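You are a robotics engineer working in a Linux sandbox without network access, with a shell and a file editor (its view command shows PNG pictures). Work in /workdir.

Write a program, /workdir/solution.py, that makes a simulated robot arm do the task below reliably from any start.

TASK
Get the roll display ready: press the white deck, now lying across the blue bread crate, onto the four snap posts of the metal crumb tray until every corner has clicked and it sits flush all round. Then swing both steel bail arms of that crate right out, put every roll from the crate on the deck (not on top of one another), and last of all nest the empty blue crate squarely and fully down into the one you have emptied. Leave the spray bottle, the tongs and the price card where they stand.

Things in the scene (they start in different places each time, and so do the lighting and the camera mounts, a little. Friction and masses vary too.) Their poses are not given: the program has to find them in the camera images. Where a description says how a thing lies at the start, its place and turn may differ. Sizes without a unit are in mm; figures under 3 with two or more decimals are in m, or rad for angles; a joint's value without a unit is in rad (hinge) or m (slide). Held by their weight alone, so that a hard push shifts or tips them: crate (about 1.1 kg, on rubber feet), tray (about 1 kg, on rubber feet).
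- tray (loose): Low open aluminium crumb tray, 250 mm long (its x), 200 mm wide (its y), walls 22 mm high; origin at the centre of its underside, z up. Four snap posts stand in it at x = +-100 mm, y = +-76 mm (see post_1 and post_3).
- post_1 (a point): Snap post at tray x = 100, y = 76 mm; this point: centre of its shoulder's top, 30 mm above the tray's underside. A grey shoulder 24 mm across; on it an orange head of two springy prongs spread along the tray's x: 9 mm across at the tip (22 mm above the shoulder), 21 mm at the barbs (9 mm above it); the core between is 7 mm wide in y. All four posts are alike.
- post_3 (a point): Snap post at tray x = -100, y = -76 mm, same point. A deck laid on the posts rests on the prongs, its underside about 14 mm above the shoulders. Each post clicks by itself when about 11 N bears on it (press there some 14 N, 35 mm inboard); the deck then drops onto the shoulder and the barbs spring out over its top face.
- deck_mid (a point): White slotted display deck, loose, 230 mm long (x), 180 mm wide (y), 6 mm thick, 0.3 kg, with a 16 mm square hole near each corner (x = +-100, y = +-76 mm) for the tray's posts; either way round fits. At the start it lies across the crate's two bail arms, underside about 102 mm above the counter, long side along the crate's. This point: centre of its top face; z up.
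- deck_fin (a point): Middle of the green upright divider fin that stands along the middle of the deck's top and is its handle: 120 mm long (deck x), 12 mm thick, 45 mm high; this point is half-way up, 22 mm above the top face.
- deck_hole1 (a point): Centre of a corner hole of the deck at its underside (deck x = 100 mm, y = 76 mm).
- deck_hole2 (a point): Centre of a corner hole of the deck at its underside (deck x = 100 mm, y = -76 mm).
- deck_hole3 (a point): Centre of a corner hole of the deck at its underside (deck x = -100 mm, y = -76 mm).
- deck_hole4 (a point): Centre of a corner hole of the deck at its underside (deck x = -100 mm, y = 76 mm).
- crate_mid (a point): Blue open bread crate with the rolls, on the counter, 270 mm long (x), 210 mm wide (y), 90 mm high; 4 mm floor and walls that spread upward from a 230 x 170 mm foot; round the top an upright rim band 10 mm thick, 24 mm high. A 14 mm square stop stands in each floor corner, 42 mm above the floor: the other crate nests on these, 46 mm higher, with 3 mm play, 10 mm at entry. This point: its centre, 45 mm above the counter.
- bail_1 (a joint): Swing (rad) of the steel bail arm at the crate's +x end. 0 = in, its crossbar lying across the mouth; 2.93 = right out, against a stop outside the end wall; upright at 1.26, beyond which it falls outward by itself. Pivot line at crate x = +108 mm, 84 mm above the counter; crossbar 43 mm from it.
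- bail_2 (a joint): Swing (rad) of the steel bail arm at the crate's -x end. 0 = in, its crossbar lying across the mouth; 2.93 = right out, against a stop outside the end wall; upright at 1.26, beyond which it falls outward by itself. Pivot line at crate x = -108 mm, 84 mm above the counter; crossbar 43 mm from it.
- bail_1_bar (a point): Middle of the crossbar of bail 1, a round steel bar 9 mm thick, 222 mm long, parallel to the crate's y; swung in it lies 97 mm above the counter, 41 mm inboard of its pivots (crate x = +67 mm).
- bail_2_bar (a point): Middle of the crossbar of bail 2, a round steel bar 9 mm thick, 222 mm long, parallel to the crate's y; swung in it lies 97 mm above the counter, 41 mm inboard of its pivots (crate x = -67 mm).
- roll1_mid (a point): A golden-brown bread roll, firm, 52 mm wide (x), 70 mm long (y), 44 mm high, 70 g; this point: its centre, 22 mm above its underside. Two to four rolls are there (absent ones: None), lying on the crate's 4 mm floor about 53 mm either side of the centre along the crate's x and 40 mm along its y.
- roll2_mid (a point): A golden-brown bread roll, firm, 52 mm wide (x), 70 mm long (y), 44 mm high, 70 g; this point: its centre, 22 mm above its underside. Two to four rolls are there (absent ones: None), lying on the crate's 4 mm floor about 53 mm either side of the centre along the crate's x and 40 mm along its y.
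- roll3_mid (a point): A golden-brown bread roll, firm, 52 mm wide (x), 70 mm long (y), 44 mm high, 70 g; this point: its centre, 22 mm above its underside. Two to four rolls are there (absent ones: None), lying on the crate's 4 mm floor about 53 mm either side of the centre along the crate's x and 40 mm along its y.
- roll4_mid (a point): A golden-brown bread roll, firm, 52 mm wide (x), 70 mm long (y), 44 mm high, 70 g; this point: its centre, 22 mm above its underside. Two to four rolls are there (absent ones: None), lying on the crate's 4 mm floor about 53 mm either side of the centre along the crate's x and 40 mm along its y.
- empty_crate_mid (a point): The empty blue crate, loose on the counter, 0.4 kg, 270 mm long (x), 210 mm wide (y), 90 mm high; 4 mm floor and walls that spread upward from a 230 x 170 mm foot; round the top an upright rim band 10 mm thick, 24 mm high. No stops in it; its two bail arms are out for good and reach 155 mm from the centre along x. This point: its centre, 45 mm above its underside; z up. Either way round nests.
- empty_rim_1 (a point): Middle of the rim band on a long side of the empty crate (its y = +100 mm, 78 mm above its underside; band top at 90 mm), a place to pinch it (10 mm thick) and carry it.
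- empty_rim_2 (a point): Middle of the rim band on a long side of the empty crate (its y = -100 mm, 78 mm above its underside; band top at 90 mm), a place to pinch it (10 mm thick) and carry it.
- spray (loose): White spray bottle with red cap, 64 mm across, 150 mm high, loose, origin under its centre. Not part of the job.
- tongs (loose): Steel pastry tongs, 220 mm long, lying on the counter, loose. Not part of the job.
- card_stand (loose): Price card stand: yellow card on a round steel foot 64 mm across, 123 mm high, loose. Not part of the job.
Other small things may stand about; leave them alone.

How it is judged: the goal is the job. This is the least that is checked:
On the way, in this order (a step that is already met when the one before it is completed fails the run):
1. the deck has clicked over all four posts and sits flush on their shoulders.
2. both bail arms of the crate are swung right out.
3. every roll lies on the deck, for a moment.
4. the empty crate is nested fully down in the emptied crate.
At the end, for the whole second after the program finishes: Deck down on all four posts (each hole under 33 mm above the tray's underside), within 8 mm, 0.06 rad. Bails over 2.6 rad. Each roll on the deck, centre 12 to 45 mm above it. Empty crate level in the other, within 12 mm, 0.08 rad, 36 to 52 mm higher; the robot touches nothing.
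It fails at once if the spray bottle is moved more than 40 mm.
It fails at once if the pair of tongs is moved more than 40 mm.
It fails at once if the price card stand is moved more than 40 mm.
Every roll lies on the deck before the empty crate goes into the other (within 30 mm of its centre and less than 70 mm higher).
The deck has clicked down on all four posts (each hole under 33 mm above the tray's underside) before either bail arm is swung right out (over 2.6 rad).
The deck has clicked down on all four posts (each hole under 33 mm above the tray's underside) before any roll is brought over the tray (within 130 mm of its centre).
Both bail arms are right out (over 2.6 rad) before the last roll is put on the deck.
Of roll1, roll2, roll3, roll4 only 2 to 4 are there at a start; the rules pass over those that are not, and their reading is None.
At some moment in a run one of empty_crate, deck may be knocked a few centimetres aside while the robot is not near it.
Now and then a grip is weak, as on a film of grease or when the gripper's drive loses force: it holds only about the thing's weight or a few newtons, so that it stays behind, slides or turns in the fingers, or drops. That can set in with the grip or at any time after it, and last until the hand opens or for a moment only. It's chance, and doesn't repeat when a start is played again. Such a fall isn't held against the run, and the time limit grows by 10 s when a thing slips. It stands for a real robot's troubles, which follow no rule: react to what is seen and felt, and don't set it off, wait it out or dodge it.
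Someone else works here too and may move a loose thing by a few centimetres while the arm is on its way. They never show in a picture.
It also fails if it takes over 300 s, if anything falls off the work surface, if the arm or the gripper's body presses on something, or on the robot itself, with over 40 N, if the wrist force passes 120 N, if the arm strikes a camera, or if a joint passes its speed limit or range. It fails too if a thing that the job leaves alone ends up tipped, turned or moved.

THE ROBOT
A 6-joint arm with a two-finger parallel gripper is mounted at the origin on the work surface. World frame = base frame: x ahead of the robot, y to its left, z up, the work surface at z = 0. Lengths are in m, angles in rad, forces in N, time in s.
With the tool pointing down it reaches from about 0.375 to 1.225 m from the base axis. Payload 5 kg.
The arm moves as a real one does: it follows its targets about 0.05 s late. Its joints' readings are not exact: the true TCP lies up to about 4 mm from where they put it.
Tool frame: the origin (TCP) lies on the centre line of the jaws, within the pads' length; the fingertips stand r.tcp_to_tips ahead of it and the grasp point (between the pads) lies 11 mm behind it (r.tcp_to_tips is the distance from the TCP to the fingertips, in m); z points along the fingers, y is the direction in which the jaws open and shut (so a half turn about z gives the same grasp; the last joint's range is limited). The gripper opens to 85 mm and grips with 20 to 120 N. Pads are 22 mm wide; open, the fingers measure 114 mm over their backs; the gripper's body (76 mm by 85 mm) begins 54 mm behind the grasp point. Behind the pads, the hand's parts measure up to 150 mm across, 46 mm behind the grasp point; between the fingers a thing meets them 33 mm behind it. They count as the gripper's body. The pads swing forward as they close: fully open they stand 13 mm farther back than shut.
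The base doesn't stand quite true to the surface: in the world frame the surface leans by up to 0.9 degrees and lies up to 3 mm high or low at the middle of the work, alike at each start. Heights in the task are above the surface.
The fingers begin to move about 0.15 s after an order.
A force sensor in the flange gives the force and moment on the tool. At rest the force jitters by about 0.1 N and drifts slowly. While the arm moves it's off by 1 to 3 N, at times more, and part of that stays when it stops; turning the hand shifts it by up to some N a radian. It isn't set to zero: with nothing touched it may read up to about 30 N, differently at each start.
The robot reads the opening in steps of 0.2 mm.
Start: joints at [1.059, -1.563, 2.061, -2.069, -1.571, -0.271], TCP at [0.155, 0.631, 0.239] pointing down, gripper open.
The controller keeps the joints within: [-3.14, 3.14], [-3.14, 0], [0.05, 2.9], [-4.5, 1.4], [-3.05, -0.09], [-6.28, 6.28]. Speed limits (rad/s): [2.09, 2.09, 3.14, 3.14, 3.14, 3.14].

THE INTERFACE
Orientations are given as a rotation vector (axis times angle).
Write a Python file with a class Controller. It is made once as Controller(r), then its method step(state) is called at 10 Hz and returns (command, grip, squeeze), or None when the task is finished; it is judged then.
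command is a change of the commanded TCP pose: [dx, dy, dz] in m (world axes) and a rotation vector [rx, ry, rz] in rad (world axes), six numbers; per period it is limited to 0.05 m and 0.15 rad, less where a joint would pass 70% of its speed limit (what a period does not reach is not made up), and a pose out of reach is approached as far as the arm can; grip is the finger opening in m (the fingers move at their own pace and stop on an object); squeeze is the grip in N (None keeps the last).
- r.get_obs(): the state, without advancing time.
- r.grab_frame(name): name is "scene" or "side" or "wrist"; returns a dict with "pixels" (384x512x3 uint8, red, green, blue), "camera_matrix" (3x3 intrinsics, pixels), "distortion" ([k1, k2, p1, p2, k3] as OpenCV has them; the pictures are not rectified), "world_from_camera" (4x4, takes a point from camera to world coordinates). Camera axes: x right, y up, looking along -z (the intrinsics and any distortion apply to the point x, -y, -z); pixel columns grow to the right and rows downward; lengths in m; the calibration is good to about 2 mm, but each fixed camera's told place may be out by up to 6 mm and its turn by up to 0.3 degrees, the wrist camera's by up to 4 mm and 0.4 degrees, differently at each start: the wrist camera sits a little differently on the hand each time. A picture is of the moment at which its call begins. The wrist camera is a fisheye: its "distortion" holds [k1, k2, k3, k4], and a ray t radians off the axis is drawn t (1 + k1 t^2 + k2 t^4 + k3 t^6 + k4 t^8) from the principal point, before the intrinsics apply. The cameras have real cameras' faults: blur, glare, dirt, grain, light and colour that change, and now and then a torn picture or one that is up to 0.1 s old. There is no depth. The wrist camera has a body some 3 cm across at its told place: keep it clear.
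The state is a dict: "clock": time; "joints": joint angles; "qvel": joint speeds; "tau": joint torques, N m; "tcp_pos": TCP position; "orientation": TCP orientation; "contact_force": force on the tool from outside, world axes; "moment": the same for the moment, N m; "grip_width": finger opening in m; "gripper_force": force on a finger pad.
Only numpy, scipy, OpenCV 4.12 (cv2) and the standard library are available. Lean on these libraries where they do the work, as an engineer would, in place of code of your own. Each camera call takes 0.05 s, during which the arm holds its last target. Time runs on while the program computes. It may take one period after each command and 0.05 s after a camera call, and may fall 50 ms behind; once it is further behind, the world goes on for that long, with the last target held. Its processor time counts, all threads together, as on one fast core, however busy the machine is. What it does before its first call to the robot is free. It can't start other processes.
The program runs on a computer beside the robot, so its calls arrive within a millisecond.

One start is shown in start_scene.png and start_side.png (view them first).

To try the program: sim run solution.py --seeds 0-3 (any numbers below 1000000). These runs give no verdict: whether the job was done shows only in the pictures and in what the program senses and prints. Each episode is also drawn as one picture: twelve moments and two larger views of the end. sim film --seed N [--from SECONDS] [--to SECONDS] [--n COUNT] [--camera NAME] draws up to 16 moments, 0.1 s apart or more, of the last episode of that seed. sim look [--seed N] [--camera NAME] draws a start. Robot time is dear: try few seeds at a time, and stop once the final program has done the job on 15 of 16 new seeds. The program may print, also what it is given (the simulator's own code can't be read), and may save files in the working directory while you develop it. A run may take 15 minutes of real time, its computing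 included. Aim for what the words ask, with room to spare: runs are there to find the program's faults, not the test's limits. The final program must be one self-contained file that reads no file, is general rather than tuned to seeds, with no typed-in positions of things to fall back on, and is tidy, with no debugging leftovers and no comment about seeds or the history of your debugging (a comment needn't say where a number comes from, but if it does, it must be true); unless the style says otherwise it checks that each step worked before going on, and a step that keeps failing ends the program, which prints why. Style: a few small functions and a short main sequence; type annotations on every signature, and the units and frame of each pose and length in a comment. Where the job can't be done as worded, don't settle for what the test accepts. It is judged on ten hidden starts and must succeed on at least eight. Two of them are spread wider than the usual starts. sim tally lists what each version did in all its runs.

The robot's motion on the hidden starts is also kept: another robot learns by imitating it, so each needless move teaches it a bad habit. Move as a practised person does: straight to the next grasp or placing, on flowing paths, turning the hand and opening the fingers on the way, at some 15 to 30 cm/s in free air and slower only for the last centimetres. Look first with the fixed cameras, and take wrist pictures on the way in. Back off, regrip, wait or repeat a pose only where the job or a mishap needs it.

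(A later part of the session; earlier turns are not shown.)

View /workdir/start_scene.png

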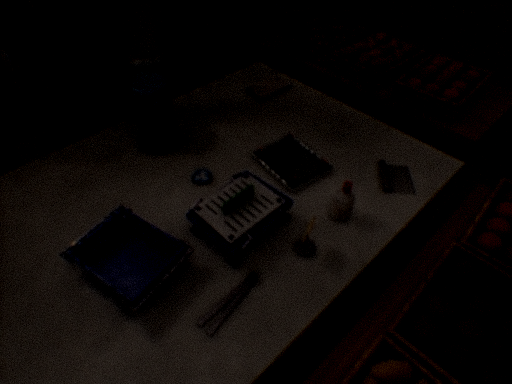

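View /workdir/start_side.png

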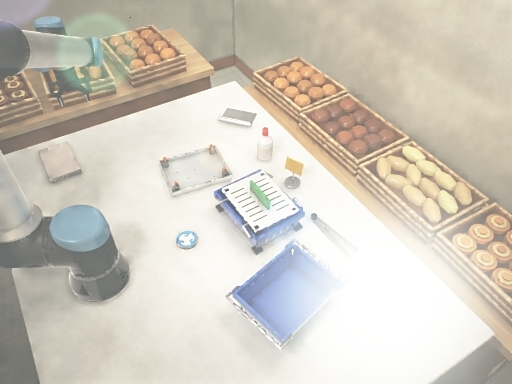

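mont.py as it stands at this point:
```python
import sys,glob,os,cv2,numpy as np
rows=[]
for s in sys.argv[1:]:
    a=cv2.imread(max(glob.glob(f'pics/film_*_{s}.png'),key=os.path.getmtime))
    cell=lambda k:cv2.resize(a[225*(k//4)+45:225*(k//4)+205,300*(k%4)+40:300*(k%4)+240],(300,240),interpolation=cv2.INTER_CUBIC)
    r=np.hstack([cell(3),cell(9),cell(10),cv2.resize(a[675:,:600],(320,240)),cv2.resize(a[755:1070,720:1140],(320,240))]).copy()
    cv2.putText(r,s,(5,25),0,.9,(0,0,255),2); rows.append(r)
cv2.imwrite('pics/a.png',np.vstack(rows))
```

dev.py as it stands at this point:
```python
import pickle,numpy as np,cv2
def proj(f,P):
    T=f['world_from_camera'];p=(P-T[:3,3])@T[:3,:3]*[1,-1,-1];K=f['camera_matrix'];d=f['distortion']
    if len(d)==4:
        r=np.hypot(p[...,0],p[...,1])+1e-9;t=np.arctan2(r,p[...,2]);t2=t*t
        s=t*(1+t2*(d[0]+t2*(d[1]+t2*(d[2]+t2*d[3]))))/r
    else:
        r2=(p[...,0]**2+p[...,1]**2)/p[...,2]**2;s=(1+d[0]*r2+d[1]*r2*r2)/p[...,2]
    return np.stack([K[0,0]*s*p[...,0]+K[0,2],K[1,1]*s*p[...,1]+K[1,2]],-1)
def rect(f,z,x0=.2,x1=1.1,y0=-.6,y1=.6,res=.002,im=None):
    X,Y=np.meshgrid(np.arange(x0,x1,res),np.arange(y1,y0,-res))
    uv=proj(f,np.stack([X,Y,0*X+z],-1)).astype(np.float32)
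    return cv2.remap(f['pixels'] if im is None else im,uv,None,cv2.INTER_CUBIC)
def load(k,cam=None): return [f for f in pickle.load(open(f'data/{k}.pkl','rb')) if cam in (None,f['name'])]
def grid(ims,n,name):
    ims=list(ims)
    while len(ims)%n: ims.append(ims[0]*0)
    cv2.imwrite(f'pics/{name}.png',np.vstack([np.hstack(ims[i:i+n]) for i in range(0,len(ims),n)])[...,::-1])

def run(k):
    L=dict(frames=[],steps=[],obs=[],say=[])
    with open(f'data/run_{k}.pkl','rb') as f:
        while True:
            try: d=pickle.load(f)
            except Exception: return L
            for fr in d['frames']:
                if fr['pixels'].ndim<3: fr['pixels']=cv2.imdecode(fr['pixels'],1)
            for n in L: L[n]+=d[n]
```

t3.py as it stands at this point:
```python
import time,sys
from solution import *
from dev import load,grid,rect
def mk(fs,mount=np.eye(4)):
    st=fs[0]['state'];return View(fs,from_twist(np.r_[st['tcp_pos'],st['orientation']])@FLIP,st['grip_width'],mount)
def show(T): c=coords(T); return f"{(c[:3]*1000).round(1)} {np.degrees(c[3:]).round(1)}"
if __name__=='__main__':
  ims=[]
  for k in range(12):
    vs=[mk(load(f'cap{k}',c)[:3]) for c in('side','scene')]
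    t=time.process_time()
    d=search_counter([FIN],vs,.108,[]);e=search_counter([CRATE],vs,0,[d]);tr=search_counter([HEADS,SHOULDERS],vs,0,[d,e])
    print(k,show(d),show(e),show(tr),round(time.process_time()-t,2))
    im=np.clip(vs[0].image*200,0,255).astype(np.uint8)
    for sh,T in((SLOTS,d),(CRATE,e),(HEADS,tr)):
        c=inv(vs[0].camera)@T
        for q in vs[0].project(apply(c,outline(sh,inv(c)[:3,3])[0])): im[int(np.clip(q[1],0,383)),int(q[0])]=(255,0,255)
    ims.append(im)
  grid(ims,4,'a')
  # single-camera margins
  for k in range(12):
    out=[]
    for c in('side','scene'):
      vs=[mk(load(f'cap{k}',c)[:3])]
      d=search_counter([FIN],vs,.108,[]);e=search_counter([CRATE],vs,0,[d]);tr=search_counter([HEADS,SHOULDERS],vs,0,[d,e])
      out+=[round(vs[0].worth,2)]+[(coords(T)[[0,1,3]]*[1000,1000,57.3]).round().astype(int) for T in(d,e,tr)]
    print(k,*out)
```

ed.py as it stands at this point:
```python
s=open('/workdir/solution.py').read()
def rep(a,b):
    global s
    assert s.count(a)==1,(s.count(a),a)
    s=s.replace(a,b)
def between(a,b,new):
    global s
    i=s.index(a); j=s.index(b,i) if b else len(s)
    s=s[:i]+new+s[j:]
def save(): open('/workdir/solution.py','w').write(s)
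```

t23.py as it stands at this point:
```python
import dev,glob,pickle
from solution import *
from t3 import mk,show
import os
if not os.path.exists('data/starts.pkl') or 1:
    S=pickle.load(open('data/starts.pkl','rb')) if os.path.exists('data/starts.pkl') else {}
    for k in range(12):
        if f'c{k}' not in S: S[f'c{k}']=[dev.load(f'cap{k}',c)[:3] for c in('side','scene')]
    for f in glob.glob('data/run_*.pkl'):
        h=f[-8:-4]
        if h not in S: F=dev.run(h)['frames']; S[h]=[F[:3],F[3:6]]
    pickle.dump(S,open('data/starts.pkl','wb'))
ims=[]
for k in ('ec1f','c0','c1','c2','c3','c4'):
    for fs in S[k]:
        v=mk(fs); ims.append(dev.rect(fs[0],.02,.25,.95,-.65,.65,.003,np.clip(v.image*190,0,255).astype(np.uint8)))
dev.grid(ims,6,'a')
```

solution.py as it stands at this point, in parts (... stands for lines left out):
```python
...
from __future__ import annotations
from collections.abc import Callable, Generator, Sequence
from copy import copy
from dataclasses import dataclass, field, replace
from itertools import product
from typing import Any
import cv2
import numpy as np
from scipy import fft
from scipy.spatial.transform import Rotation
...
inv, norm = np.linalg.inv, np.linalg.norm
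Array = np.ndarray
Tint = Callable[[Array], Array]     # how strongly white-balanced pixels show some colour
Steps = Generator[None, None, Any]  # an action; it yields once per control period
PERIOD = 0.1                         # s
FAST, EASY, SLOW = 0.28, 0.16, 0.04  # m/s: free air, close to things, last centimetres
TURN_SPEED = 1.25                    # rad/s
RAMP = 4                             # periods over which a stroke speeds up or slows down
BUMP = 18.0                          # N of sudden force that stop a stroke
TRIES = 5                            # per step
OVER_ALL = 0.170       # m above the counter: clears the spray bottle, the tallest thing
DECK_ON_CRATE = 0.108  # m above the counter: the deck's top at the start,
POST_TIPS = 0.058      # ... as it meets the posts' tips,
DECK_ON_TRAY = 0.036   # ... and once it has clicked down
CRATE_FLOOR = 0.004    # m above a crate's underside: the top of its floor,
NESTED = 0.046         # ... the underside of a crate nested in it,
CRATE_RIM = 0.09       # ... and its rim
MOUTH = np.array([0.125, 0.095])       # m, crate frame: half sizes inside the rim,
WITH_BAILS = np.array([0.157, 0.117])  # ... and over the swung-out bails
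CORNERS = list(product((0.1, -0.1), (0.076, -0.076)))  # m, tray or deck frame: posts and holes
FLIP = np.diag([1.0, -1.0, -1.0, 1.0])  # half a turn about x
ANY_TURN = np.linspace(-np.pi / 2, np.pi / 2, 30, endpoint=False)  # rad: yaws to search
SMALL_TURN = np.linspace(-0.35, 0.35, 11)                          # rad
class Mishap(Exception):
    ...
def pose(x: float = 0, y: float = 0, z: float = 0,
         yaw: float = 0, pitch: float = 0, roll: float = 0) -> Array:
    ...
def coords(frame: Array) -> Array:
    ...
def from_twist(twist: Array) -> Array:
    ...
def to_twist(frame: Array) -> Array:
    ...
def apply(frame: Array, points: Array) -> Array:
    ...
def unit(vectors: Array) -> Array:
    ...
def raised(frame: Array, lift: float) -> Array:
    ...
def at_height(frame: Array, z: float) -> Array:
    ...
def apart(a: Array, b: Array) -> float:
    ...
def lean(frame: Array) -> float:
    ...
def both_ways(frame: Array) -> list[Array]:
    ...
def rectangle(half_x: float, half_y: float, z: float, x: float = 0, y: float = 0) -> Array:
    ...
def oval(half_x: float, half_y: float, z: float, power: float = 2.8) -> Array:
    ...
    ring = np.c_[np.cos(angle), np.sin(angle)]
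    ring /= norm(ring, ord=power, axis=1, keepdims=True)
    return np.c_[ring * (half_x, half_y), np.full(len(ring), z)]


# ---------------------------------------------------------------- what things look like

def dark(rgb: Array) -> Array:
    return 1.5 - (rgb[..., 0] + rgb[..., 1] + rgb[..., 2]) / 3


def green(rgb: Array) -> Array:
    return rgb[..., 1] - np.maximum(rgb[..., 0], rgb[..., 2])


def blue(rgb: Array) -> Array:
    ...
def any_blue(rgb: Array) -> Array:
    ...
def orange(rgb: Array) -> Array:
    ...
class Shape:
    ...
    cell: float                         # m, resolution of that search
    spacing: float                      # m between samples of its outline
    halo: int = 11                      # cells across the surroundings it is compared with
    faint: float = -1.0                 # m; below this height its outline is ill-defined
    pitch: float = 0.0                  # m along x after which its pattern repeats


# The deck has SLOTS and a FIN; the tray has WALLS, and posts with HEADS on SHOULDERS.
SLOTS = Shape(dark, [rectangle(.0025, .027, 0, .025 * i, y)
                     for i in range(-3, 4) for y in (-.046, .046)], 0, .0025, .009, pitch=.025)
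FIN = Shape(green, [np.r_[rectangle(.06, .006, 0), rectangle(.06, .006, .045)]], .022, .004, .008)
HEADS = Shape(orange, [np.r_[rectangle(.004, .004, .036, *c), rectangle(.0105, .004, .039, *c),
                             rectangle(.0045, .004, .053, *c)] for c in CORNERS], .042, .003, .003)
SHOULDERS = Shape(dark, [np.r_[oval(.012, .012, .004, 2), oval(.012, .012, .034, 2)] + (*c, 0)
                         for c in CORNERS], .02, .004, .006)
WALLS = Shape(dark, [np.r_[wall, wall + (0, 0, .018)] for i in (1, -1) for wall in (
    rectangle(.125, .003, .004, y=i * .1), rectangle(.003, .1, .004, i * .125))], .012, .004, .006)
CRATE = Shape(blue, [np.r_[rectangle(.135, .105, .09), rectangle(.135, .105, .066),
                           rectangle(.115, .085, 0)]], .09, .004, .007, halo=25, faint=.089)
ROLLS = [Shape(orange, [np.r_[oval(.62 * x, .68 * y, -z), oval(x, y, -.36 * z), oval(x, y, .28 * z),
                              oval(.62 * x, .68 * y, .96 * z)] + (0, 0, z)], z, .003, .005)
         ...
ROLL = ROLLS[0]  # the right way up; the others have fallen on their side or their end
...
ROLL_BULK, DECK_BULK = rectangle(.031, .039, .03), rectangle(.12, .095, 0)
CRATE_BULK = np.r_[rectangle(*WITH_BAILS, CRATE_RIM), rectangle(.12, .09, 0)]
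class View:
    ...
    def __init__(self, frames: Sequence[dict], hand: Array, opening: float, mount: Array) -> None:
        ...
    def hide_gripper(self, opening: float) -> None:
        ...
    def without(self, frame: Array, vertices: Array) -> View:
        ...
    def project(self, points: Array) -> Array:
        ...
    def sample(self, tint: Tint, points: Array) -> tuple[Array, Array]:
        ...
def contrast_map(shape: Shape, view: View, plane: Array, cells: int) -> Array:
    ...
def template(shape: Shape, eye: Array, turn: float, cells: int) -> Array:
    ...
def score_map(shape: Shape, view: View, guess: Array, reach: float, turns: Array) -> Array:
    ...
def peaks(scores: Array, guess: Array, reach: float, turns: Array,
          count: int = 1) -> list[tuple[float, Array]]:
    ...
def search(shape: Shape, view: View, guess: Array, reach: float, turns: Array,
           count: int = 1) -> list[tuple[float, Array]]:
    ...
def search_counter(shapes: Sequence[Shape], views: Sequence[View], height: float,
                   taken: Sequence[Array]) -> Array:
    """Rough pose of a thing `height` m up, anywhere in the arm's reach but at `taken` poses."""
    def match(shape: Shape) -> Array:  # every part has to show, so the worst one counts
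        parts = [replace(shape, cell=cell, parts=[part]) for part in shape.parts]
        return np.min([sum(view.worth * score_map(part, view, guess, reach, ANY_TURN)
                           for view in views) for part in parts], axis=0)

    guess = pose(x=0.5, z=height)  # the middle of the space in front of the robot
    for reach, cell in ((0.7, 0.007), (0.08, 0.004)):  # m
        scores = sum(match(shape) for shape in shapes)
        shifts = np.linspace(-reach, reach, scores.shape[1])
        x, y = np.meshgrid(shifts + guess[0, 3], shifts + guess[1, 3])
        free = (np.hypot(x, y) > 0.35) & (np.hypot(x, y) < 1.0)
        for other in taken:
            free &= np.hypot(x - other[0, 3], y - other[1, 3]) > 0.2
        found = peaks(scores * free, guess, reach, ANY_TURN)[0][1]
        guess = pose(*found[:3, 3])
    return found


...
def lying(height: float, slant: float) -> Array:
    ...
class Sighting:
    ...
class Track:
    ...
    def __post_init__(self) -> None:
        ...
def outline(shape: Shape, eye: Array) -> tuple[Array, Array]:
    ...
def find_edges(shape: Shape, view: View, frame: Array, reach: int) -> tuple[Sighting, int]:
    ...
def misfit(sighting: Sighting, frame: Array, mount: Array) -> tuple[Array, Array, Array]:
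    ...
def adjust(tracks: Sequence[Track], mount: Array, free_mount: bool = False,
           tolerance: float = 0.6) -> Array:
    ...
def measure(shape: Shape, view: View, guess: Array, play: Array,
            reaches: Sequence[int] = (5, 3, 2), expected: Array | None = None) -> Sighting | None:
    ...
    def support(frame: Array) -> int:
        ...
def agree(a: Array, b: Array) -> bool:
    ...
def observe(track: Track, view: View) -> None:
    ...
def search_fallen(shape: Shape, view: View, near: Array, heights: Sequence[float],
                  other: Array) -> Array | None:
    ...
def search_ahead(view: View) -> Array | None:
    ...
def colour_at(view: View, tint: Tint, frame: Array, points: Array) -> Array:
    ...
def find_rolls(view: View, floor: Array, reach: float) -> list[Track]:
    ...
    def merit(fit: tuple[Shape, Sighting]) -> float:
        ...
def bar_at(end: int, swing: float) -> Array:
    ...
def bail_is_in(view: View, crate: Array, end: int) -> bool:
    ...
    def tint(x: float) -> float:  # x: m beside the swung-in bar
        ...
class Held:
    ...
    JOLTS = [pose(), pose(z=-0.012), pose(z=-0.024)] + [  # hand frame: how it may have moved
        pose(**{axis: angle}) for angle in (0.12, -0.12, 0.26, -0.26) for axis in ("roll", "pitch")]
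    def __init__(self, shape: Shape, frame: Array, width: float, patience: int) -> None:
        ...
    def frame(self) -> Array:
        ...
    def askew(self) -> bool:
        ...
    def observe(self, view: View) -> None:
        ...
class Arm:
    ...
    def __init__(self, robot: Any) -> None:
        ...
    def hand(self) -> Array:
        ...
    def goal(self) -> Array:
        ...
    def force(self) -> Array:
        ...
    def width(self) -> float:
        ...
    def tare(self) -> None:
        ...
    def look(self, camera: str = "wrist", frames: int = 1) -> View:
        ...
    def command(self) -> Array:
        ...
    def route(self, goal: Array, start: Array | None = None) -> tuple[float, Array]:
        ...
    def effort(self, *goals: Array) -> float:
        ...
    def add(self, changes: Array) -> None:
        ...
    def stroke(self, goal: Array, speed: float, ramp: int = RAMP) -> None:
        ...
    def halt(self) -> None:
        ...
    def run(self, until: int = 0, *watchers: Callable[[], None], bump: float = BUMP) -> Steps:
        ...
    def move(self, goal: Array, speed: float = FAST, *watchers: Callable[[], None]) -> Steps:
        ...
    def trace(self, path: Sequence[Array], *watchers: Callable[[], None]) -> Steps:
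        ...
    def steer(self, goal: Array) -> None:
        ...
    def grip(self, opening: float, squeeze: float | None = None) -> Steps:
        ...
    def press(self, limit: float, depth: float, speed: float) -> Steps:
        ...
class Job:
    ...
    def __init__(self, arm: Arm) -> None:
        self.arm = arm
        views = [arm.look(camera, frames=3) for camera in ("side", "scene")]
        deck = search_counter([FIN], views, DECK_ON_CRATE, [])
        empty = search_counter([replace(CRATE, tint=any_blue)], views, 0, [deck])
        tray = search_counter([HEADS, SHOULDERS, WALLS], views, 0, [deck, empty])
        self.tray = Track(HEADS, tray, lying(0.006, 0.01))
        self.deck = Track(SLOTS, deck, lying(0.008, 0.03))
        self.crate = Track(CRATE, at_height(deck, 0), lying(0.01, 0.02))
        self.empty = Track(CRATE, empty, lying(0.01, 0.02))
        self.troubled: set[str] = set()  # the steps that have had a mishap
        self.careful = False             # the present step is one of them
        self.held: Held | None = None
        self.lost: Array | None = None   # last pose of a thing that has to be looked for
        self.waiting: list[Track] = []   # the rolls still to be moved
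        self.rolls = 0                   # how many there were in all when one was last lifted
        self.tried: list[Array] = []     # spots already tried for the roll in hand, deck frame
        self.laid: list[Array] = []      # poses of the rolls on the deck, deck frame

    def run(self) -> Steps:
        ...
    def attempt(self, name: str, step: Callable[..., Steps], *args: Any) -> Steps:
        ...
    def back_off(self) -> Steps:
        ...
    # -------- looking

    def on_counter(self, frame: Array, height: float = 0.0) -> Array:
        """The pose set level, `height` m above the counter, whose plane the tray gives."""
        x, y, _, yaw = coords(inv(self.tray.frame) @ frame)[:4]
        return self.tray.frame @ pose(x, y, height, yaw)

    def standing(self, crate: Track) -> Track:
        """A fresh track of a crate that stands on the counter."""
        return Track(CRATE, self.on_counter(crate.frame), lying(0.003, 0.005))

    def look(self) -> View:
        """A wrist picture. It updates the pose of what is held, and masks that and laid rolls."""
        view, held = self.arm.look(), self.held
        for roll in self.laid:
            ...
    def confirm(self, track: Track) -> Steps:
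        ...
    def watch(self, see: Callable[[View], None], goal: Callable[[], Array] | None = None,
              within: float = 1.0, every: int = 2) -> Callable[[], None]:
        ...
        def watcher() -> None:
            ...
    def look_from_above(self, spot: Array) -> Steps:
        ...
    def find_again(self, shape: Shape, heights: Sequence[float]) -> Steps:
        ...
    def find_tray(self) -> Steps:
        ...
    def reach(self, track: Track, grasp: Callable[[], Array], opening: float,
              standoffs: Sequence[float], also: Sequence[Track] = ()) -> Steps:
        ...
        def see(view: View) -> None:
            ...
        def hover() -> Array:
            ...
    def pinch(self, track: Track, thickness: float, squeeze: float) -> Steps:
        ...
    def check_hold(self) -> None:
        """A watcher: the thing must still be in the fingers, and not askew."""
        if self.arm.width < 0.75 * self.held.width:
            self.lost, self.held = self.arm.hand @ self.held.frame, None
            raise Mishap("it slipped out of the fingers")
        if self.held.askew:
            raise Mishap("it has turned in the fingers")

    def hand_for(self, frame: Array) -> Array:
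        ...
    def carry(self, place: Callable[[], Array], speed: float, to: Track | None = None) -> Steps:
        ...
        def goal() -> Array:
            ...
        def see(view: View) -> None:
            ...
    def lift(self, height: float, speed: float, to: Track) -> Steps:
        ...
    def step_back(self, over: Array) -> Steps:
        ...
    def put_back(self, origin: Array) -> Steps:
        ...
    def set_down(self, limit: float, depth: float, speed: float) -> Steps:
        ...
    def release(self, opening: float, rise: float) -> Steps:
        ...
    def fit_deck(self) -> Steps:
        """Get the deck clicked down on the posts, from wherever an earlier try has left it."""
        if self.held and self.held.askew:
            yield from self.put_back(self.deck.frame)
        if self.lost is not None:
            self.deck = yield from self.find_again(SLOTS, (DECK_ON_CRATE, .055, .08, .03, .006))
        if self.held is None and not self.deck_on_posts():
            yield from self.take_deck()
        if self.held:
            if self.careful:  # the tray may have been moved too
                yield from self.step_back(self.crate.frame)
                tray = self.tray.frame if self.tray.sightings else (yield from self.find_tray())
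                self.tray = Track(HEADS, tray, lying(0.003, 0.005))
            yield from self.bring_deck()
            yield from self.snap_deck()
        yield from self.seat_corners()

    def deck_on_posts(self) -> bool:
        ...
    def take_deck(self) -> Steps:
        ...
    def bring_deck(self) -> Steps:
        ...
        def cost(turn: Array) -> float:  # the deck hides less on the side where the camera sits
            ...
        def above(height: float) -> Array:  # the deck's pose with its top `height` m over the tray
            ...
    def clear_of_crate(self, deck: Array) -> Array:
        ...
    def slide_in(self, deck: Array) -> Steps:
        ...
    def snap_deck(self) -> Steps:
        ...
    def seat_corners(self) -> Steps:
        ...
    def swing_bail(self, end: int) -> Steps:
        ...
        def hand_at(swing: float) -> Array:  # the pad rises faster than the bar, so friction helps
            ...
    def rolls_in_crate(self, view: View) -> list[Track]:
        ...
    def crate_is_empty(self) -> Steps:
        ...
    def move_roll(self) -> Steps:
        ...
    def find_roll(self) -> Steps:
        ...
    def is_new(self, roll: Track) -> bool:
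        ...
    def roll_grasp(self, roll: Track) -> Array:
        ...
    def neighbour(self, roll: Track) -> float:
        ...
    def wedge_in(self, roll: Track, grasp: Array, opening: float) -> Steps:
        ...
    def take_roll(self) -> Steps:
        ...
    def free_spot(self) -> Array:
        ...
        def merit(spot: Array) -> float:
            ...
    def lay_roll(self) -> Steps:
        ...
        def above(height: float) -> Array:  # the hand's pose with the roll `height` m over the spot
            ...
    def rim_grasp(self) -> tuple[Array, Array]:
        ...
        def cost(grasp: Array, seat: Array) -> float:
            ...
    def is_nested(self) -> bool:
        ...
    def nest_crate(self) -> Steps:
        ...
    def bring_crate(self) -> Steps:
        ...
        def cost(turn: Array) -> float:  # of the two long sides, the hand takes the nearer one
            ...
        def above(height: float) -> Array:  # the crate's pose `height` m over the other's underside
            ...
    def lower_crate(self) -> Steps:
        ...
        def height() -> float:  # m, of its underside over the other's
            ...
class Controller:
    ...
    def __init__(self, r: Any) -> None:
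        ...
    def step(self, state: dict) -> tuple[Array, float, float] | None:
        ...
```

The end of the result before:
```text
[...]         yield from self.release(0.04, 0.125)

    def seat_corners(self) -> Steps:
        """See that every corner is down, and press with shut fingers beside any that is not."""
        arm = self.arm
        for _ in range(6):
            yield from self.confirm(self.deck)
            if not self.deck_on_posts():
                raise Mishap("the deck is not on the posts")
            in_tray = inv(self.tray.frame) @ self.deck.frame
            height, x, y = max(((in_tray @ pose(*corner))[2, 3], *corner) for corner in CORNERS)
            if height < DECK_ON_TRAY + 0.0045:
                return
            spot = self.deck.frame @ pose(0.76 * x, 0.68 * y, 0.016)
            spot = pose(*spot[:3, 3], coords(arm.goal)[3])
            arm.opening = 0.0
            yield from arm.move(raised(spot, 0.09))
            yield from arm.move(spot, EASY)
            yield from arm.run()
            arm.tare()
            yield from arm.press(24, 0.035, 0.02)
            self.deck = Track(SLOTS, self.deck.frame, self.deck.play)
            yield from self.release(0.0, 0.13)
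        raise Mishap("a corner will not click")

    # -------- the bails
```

```bash
cd /workdir && sed -i 's/if self.arm.width < 0.75 \* self.held.width:/if self.arm.width < 0.7 * self.held.width:/' solution.py && md5sum solution.py && sim run solution.py --seeds 400-407 | grep -v drawn; python3 mont.py 400 401 402 403 404 405 406 407
```

View /workdir/pics/a.png

```text
830e5a21240d29412edb39deda83c012  solution.py
seed 400: ran (64.33 s, 1.23 s of it while the program computed)
  peaks (forces smoothed over 0.04 s; joint_speed as a share of its limit): {'wrist_N': 60.66, 'joint_speed': 0.51}; upsets: ['empty_crate knocked at 62.8 s']
seed 401: ran (68.88 s, 1.28 s of it while the program computed)
  peaks (forces smoothed over 0.04 s; joint_speed as a share of its limit): {'wrist_N': 51.93, 'joint_speed': 0.53}; upsets: ['tray was moved 19 mm at 10.9 s']
  printed:
    12.4 s, trying to fit the deck: the deck sits on the posts' tips
seed 402: ran (56.33 s, 1.23 s of it while the program computed)
  peaks (forces smoothed over 0.04 s; joint_speed as a share of its limit): {'wrist_N': 56.36, 'joint_speed': 0.54}; upsets: ['tray was moved 20 mm at 9.0 s']
  printed:
    43.2 s, trying to nest the empty crate: it slipped out of the fingers
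seed 403: ran (60.92 s, 1.27 s of it while the program computed)
  peaks (forces smoothed over 0.04 s; joint_speed as a share of its limit): {'wrist_N': 54.3, 'joint_speed': 0.53}; upsets: ['empty_crate knocked at 8.3 s', 'tray was moved 28 mm at 9.4 s']
seed 404: ran (62.33 s, 1.23 s of it while the program computed)
  peaks (forces smoothed over 0.04 s; joint_speed as a share of its limit): {'wrist_N': 56.19, 'joint_speed': 0.53}; upsets: ['tray was moved 27 mm at 9.1 s']
  printed:
    10.8 s, trying to fit the deck: the deck sits on the posts' tips
seed 405: ran (38.21 s, 2.71 s of it while the program computed)
  peaks (forces smoothed over 0.04 s; joint_speed as a share of its limit): {'wrist_N': 52.62, 'joint_speed': 0.56}
  printed:
    5.9 s, trying to fit the deck: it is not to be seen where it should be
    27.7 s, trying to swing a bail out: it is not to be seen where it should be
    29.9 s, trying to swing a bail out: it is not to be seen where it should be
    32.0 s, trying to swing a bail out: it is not to be seen where it should be
    34.2 s, trying to swing a bail out: it is not to be seen where it should be
    36.3 s, trying to swing a bail out: it is not to be seen where it should be
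    Stopping: could not swing a bail out in 5 tries
seed 406: ran (64.22 s, 1.07 s of it while the program computed)
  peaks (forces smoothed over 0.04 s; joint_speed as a share of its limit): {'wrist_N': 57.51, 'joint_speed': 0.52}; upsets: ['deck knocked at 24.7 s']
seed 407: ran (56.11 s, 1.21 s of it while the program computed)
  peaks (forces smoothed over 0.04 s; joint_speed as a share of its limit): {'wrist_N': 54.81, 'joint_speed': 0.55}; upsets: ['deck knocked at 47.5 s']
8 run
```

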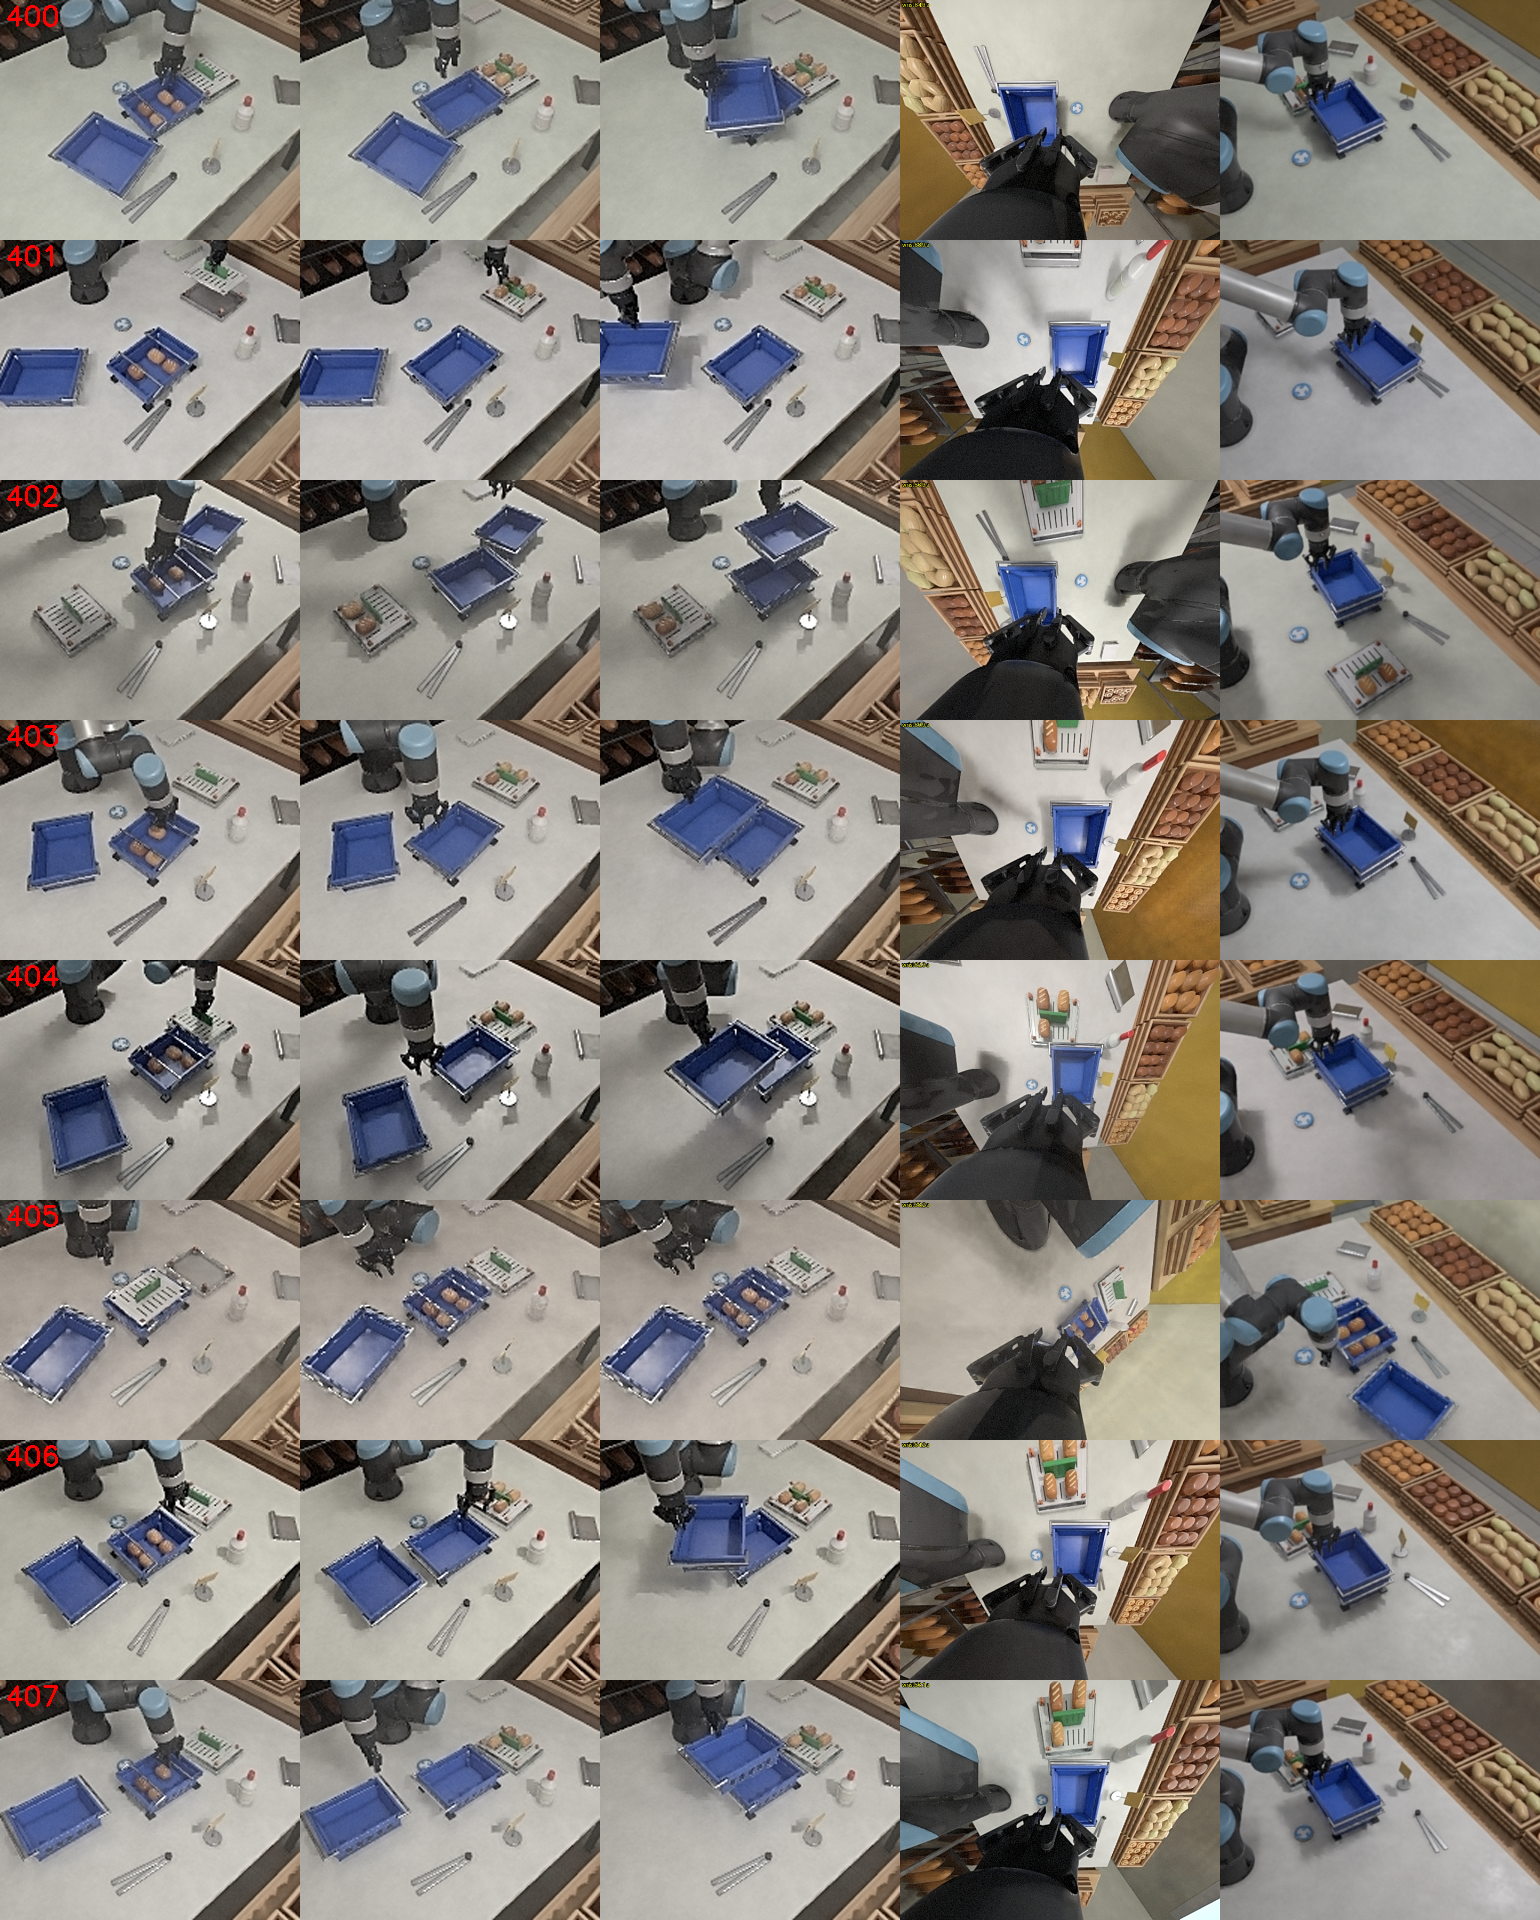

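```bash
cd /workdir && python3 t23.py; rm data/run_*; (cat solution.py wrap.py; cat <<'E'
_L=Controller
class Controller(_L):
    def step(s,st):
        out=super().step(st); return None
E
) > startonly.py; sim run startonly.py --seeds 405 | grep -v "drawn\|mount"; python3 t23.py; cat > t40.py <<'E'
import dev,glob,pickle,time
from solution import *
from t3 import mk,show
S=pickle.load(open('data/starts.pkl','rb')); new=glob.glob('data/run_*')[0][-8:-4]
guess=pose(x=.5,z=.108);reach=.7; res={}
shifts=np.linspace(-reach,reach,201); x,y=np.meshgrid(shifts+.5,shifts)
DECK=Shape(lambda c:1.5-dark(c),[rectangle(.115,.09,0)],0,.004,.007,halo=25)
for k,cams in S.items():
    vs=[mk(f) for f in cams]
    f=lambda sh,z=.108:sum(v.worth*score_map(replace(sh,cell=.007),v,pose(x=.5,z=z),reach,ANY_TURN) for v in vs)
    F=f(FIN); D=f(replace(DECK,halo=11)); SL=f(replace(SLOTS,halo=5)); NB=f(replace(DECK,halo=11,tint=lambda c:.5-np.maximum(any_blue(c),0)))
    free=(np.hypot(x,y)>.35)&(np.hypot(x,y)<1); true=None
    if k==new: dev.grid([np.uint8(np.clip(v.image*170,0,255)) for v in vs],2,'a'); print(show(search_counter([FIN],vs,.108,[])),[v.worth for v in vs])
    for name,sc in dict(FD=F+D,F=F,D=D,SL=SL,NB=NB,FNB=F+NB,FSL=F+SL,FDNB=F+D+NB,FDSL=F+D+SL).items():
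        b=(sc*free).max(0); r,c=np.unravel_index(b.argmax(),b.shape)
        if true is None: true=(x[r,c],y[r,c])
        near=np.hypot(x-true[0],y-true[1]); res.setdefault(name,[]).append((round(float(b[near<.035].max()/b[near>.07].max()),2),k))
    if k==new or abs(true[0]-.56)>.1 or abs(true[1])>.16: print(k,true)
print(len(S),new)
for n in res: print(n,sorted(res[n])[:6],np.mean([r[0] for r in res[n]]).round(2))
E
python3 t40.py
```

View /workdir/pics/a.png

```text
seed 405: ran (2.48 s, 0.88 s of it while the program computed)
  peaks (forces smoothed over 0.04 s; joint_speed as a share of its limit): {'wrist_N': 0.03, 'joint_speed': 0.0}
  printed:
    log 4485
1 run
[ 301. -233.  108.] [54.  0.  0.] [0.8787878751754761, 0.0]
4485 (np.float64(0.528), np.float64(-0.03500000000000003))
62 4485
FD [(1.07, 'b183'), (1.43, '9063'), (1.57, '4485'), (1.58, '54dc'), (1.63, '19e0'), (1.63, '3945')] 2.13
F [(0.7, '4485'), (1.03, '3945'), (1.38, '8fb2'), (1.53, 'b183'), (1.55, 'c4'), (1.57, '3a95')] 1.84
D [(0.7, 'c2'), (0.81, '9063'), (0.94, '19e0'), (0.96, 'b183'), (1.0, '54dc'), (1.1, '3b55')] 1.42
SL [(0.57, '57dd'), (0.87, '60c6'), (0.88, 'b9a7'), (0.9, '592b'), (0.97, '9063'), (1.04, 'c6')] 1.32
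NB [(0.6, 'c10'), (0.73, '60d2'), (0.76, '3945'), (0.76, '84ce'), (0.89, 'e018'), (0.9, '592b')] 1.38
FNB [(1.07, '60d2'), (1.1, '3945'), (1.25, 'b183'), (1.38, '4485'), (1.43, '84ce'), (1.62, 'c10')] 2.08
FSL [(1.15, '4485'), (1.21, 'b183'), (1.23, 'c11'), (1.24, '3a95'), (1.27, '9063'), (1.27, 'd837')] 1.61
FDNB [(1.27, '3945'), (1.27, '84ce'), (1.27, 'b183'), (1.48, '60d2'), (1.59, '4485'), (1.68, '54dc')] 2.17
FDSL [(1.28, 'c11'), (1.46, 'b183'), (1.49, '659b'), (1.54, '27bb'), (1.54, '9063'), (1.55, '3a95')] 1.89
```

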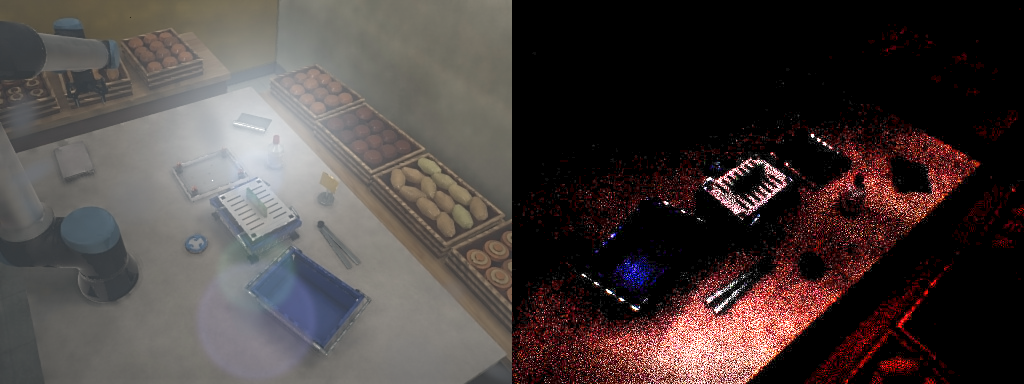

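```bash
cd /workdir && cp solution.py sol_v400.py && cat > e12.py <<'E'
from ed import *
rep('''def dark(rgb: Array) -> Array:
    return 1.5 - (rgb[..., 0] + rgb[..., 1] + rgb[..., 2]) / 3
''','''def bright(rgb: Array) -> Array:
    return (rgb[..., 0] + rgb[..., 1] + rgb[..., 2]) / 3


def dark(rgb: Array) -> Array:
    return 1.5 - bright(rgb)
''')
rep("# The deck has SLOTS and a FIN; the tray has WALLS, and posts with HEADS on SHOULDERS.\n","# The deck is a PLATE with SLOTS and a FIN; the tray has WALLS, and posts with HEADS on SHOULDERS.\nPLATE = Shape(bright, [rectangle(.115, .09, 0)], 0, .004, .007)\n")
rep('''    def match(shape: Shape) -> Array:  # every part has to show, so the worst one counts
        parts = [replace(shape, cell=cell, parts=[part]) for part in shape.parts]
        return np.min([sum(view.worth * score_map(part, view, guess, reach, ANY_TURN)
                           for view in views) for part in parts], axis=0)
''','''    def match(shape: Shape) -> Array:  # the worst part counts; a fine pattern is taken as one
        groups = [shape.parts] if shape.pitch else [[part] for part in shape.parts]
        parts = [replace(shape, cell=cell, parts=group) for group in groups]
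        return np.min([sum(view.worth * score_map(part, view, guess, reach, ANY_TURN)
                           for view in views) for part in parts], axis=0)
''')
rep("search_counter([FIN], views, DECK_ON_CRATE, [])","search_counter([FIN, PLATE, replace(SLOTS, halo=5)], views, DECK_ON_CRATE, [])")
rep('''.055, .08, .03, .006))
''','''.055, .08, .03, .006))
            if not self.crate.sightings and self.deck.frame[2, 3] > CRATE_RIM:  # it lies on that
                self.crate = self.standing(self.deck)
''')
rep('''    def standing(self, crate: Track) -> Track:
        """A fresh track of a crate that stands on the counter."""
        return Track(CRATE, self.on_counter(crate.frame), lying(0.003, 0.005))''','''    def standing(self, where: Track) -> Track:
        """A fresh track of a crate that stands on the counter where that track is."""
        return Track(CRATE, self.on_counter(where.frame), lying(0.003, 0.005))''')
rep("  # it lies on that\n","  # still on the crate\n")
save()
E
python3 e12.py; sed -i 's/  # still on the crate$/  # not yet lifted/' solution.py; awk 'length>100{print FNR": "$0}' solution.py; cat > t41.py <<'E'
import pickle,time
from solution import *
from t3 import mk
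S=pickle.load(open('data/starts.pkl','rb'))
c=lambda e:(coords(e)[[0,1,3]]*[1e3,1e3,57.3]).round(); D=[]
for k,cams in S.items():
    vs=[mk(f) for f in cams]
    a=search_counter([FIN],vs,.108,[]); b=search_counter([FIN,PLATE,replace(SLOTS,halo=5)],vs,.108,[])
    d=c(b)-c(a); d[2]=(d[2]+90)%180-90; D.append(np.abs(d))
    if np.hypot(*d[:2])>12 or abs(d[2])>8: print(k,c(a),c(b))
print(np.median(D,0))
E
python3 t41.py
```

```text
3945 [586. -29. -90.] [591. -14. -90.]
527b [496.   0. -90.] [497. -14. -90.]
57dd [581. -87. -90.] [ 581. -101.  -90.]
4485 [ 301. -233.   54.] [528. -35. -84.]
[1. 3. 0.]
```

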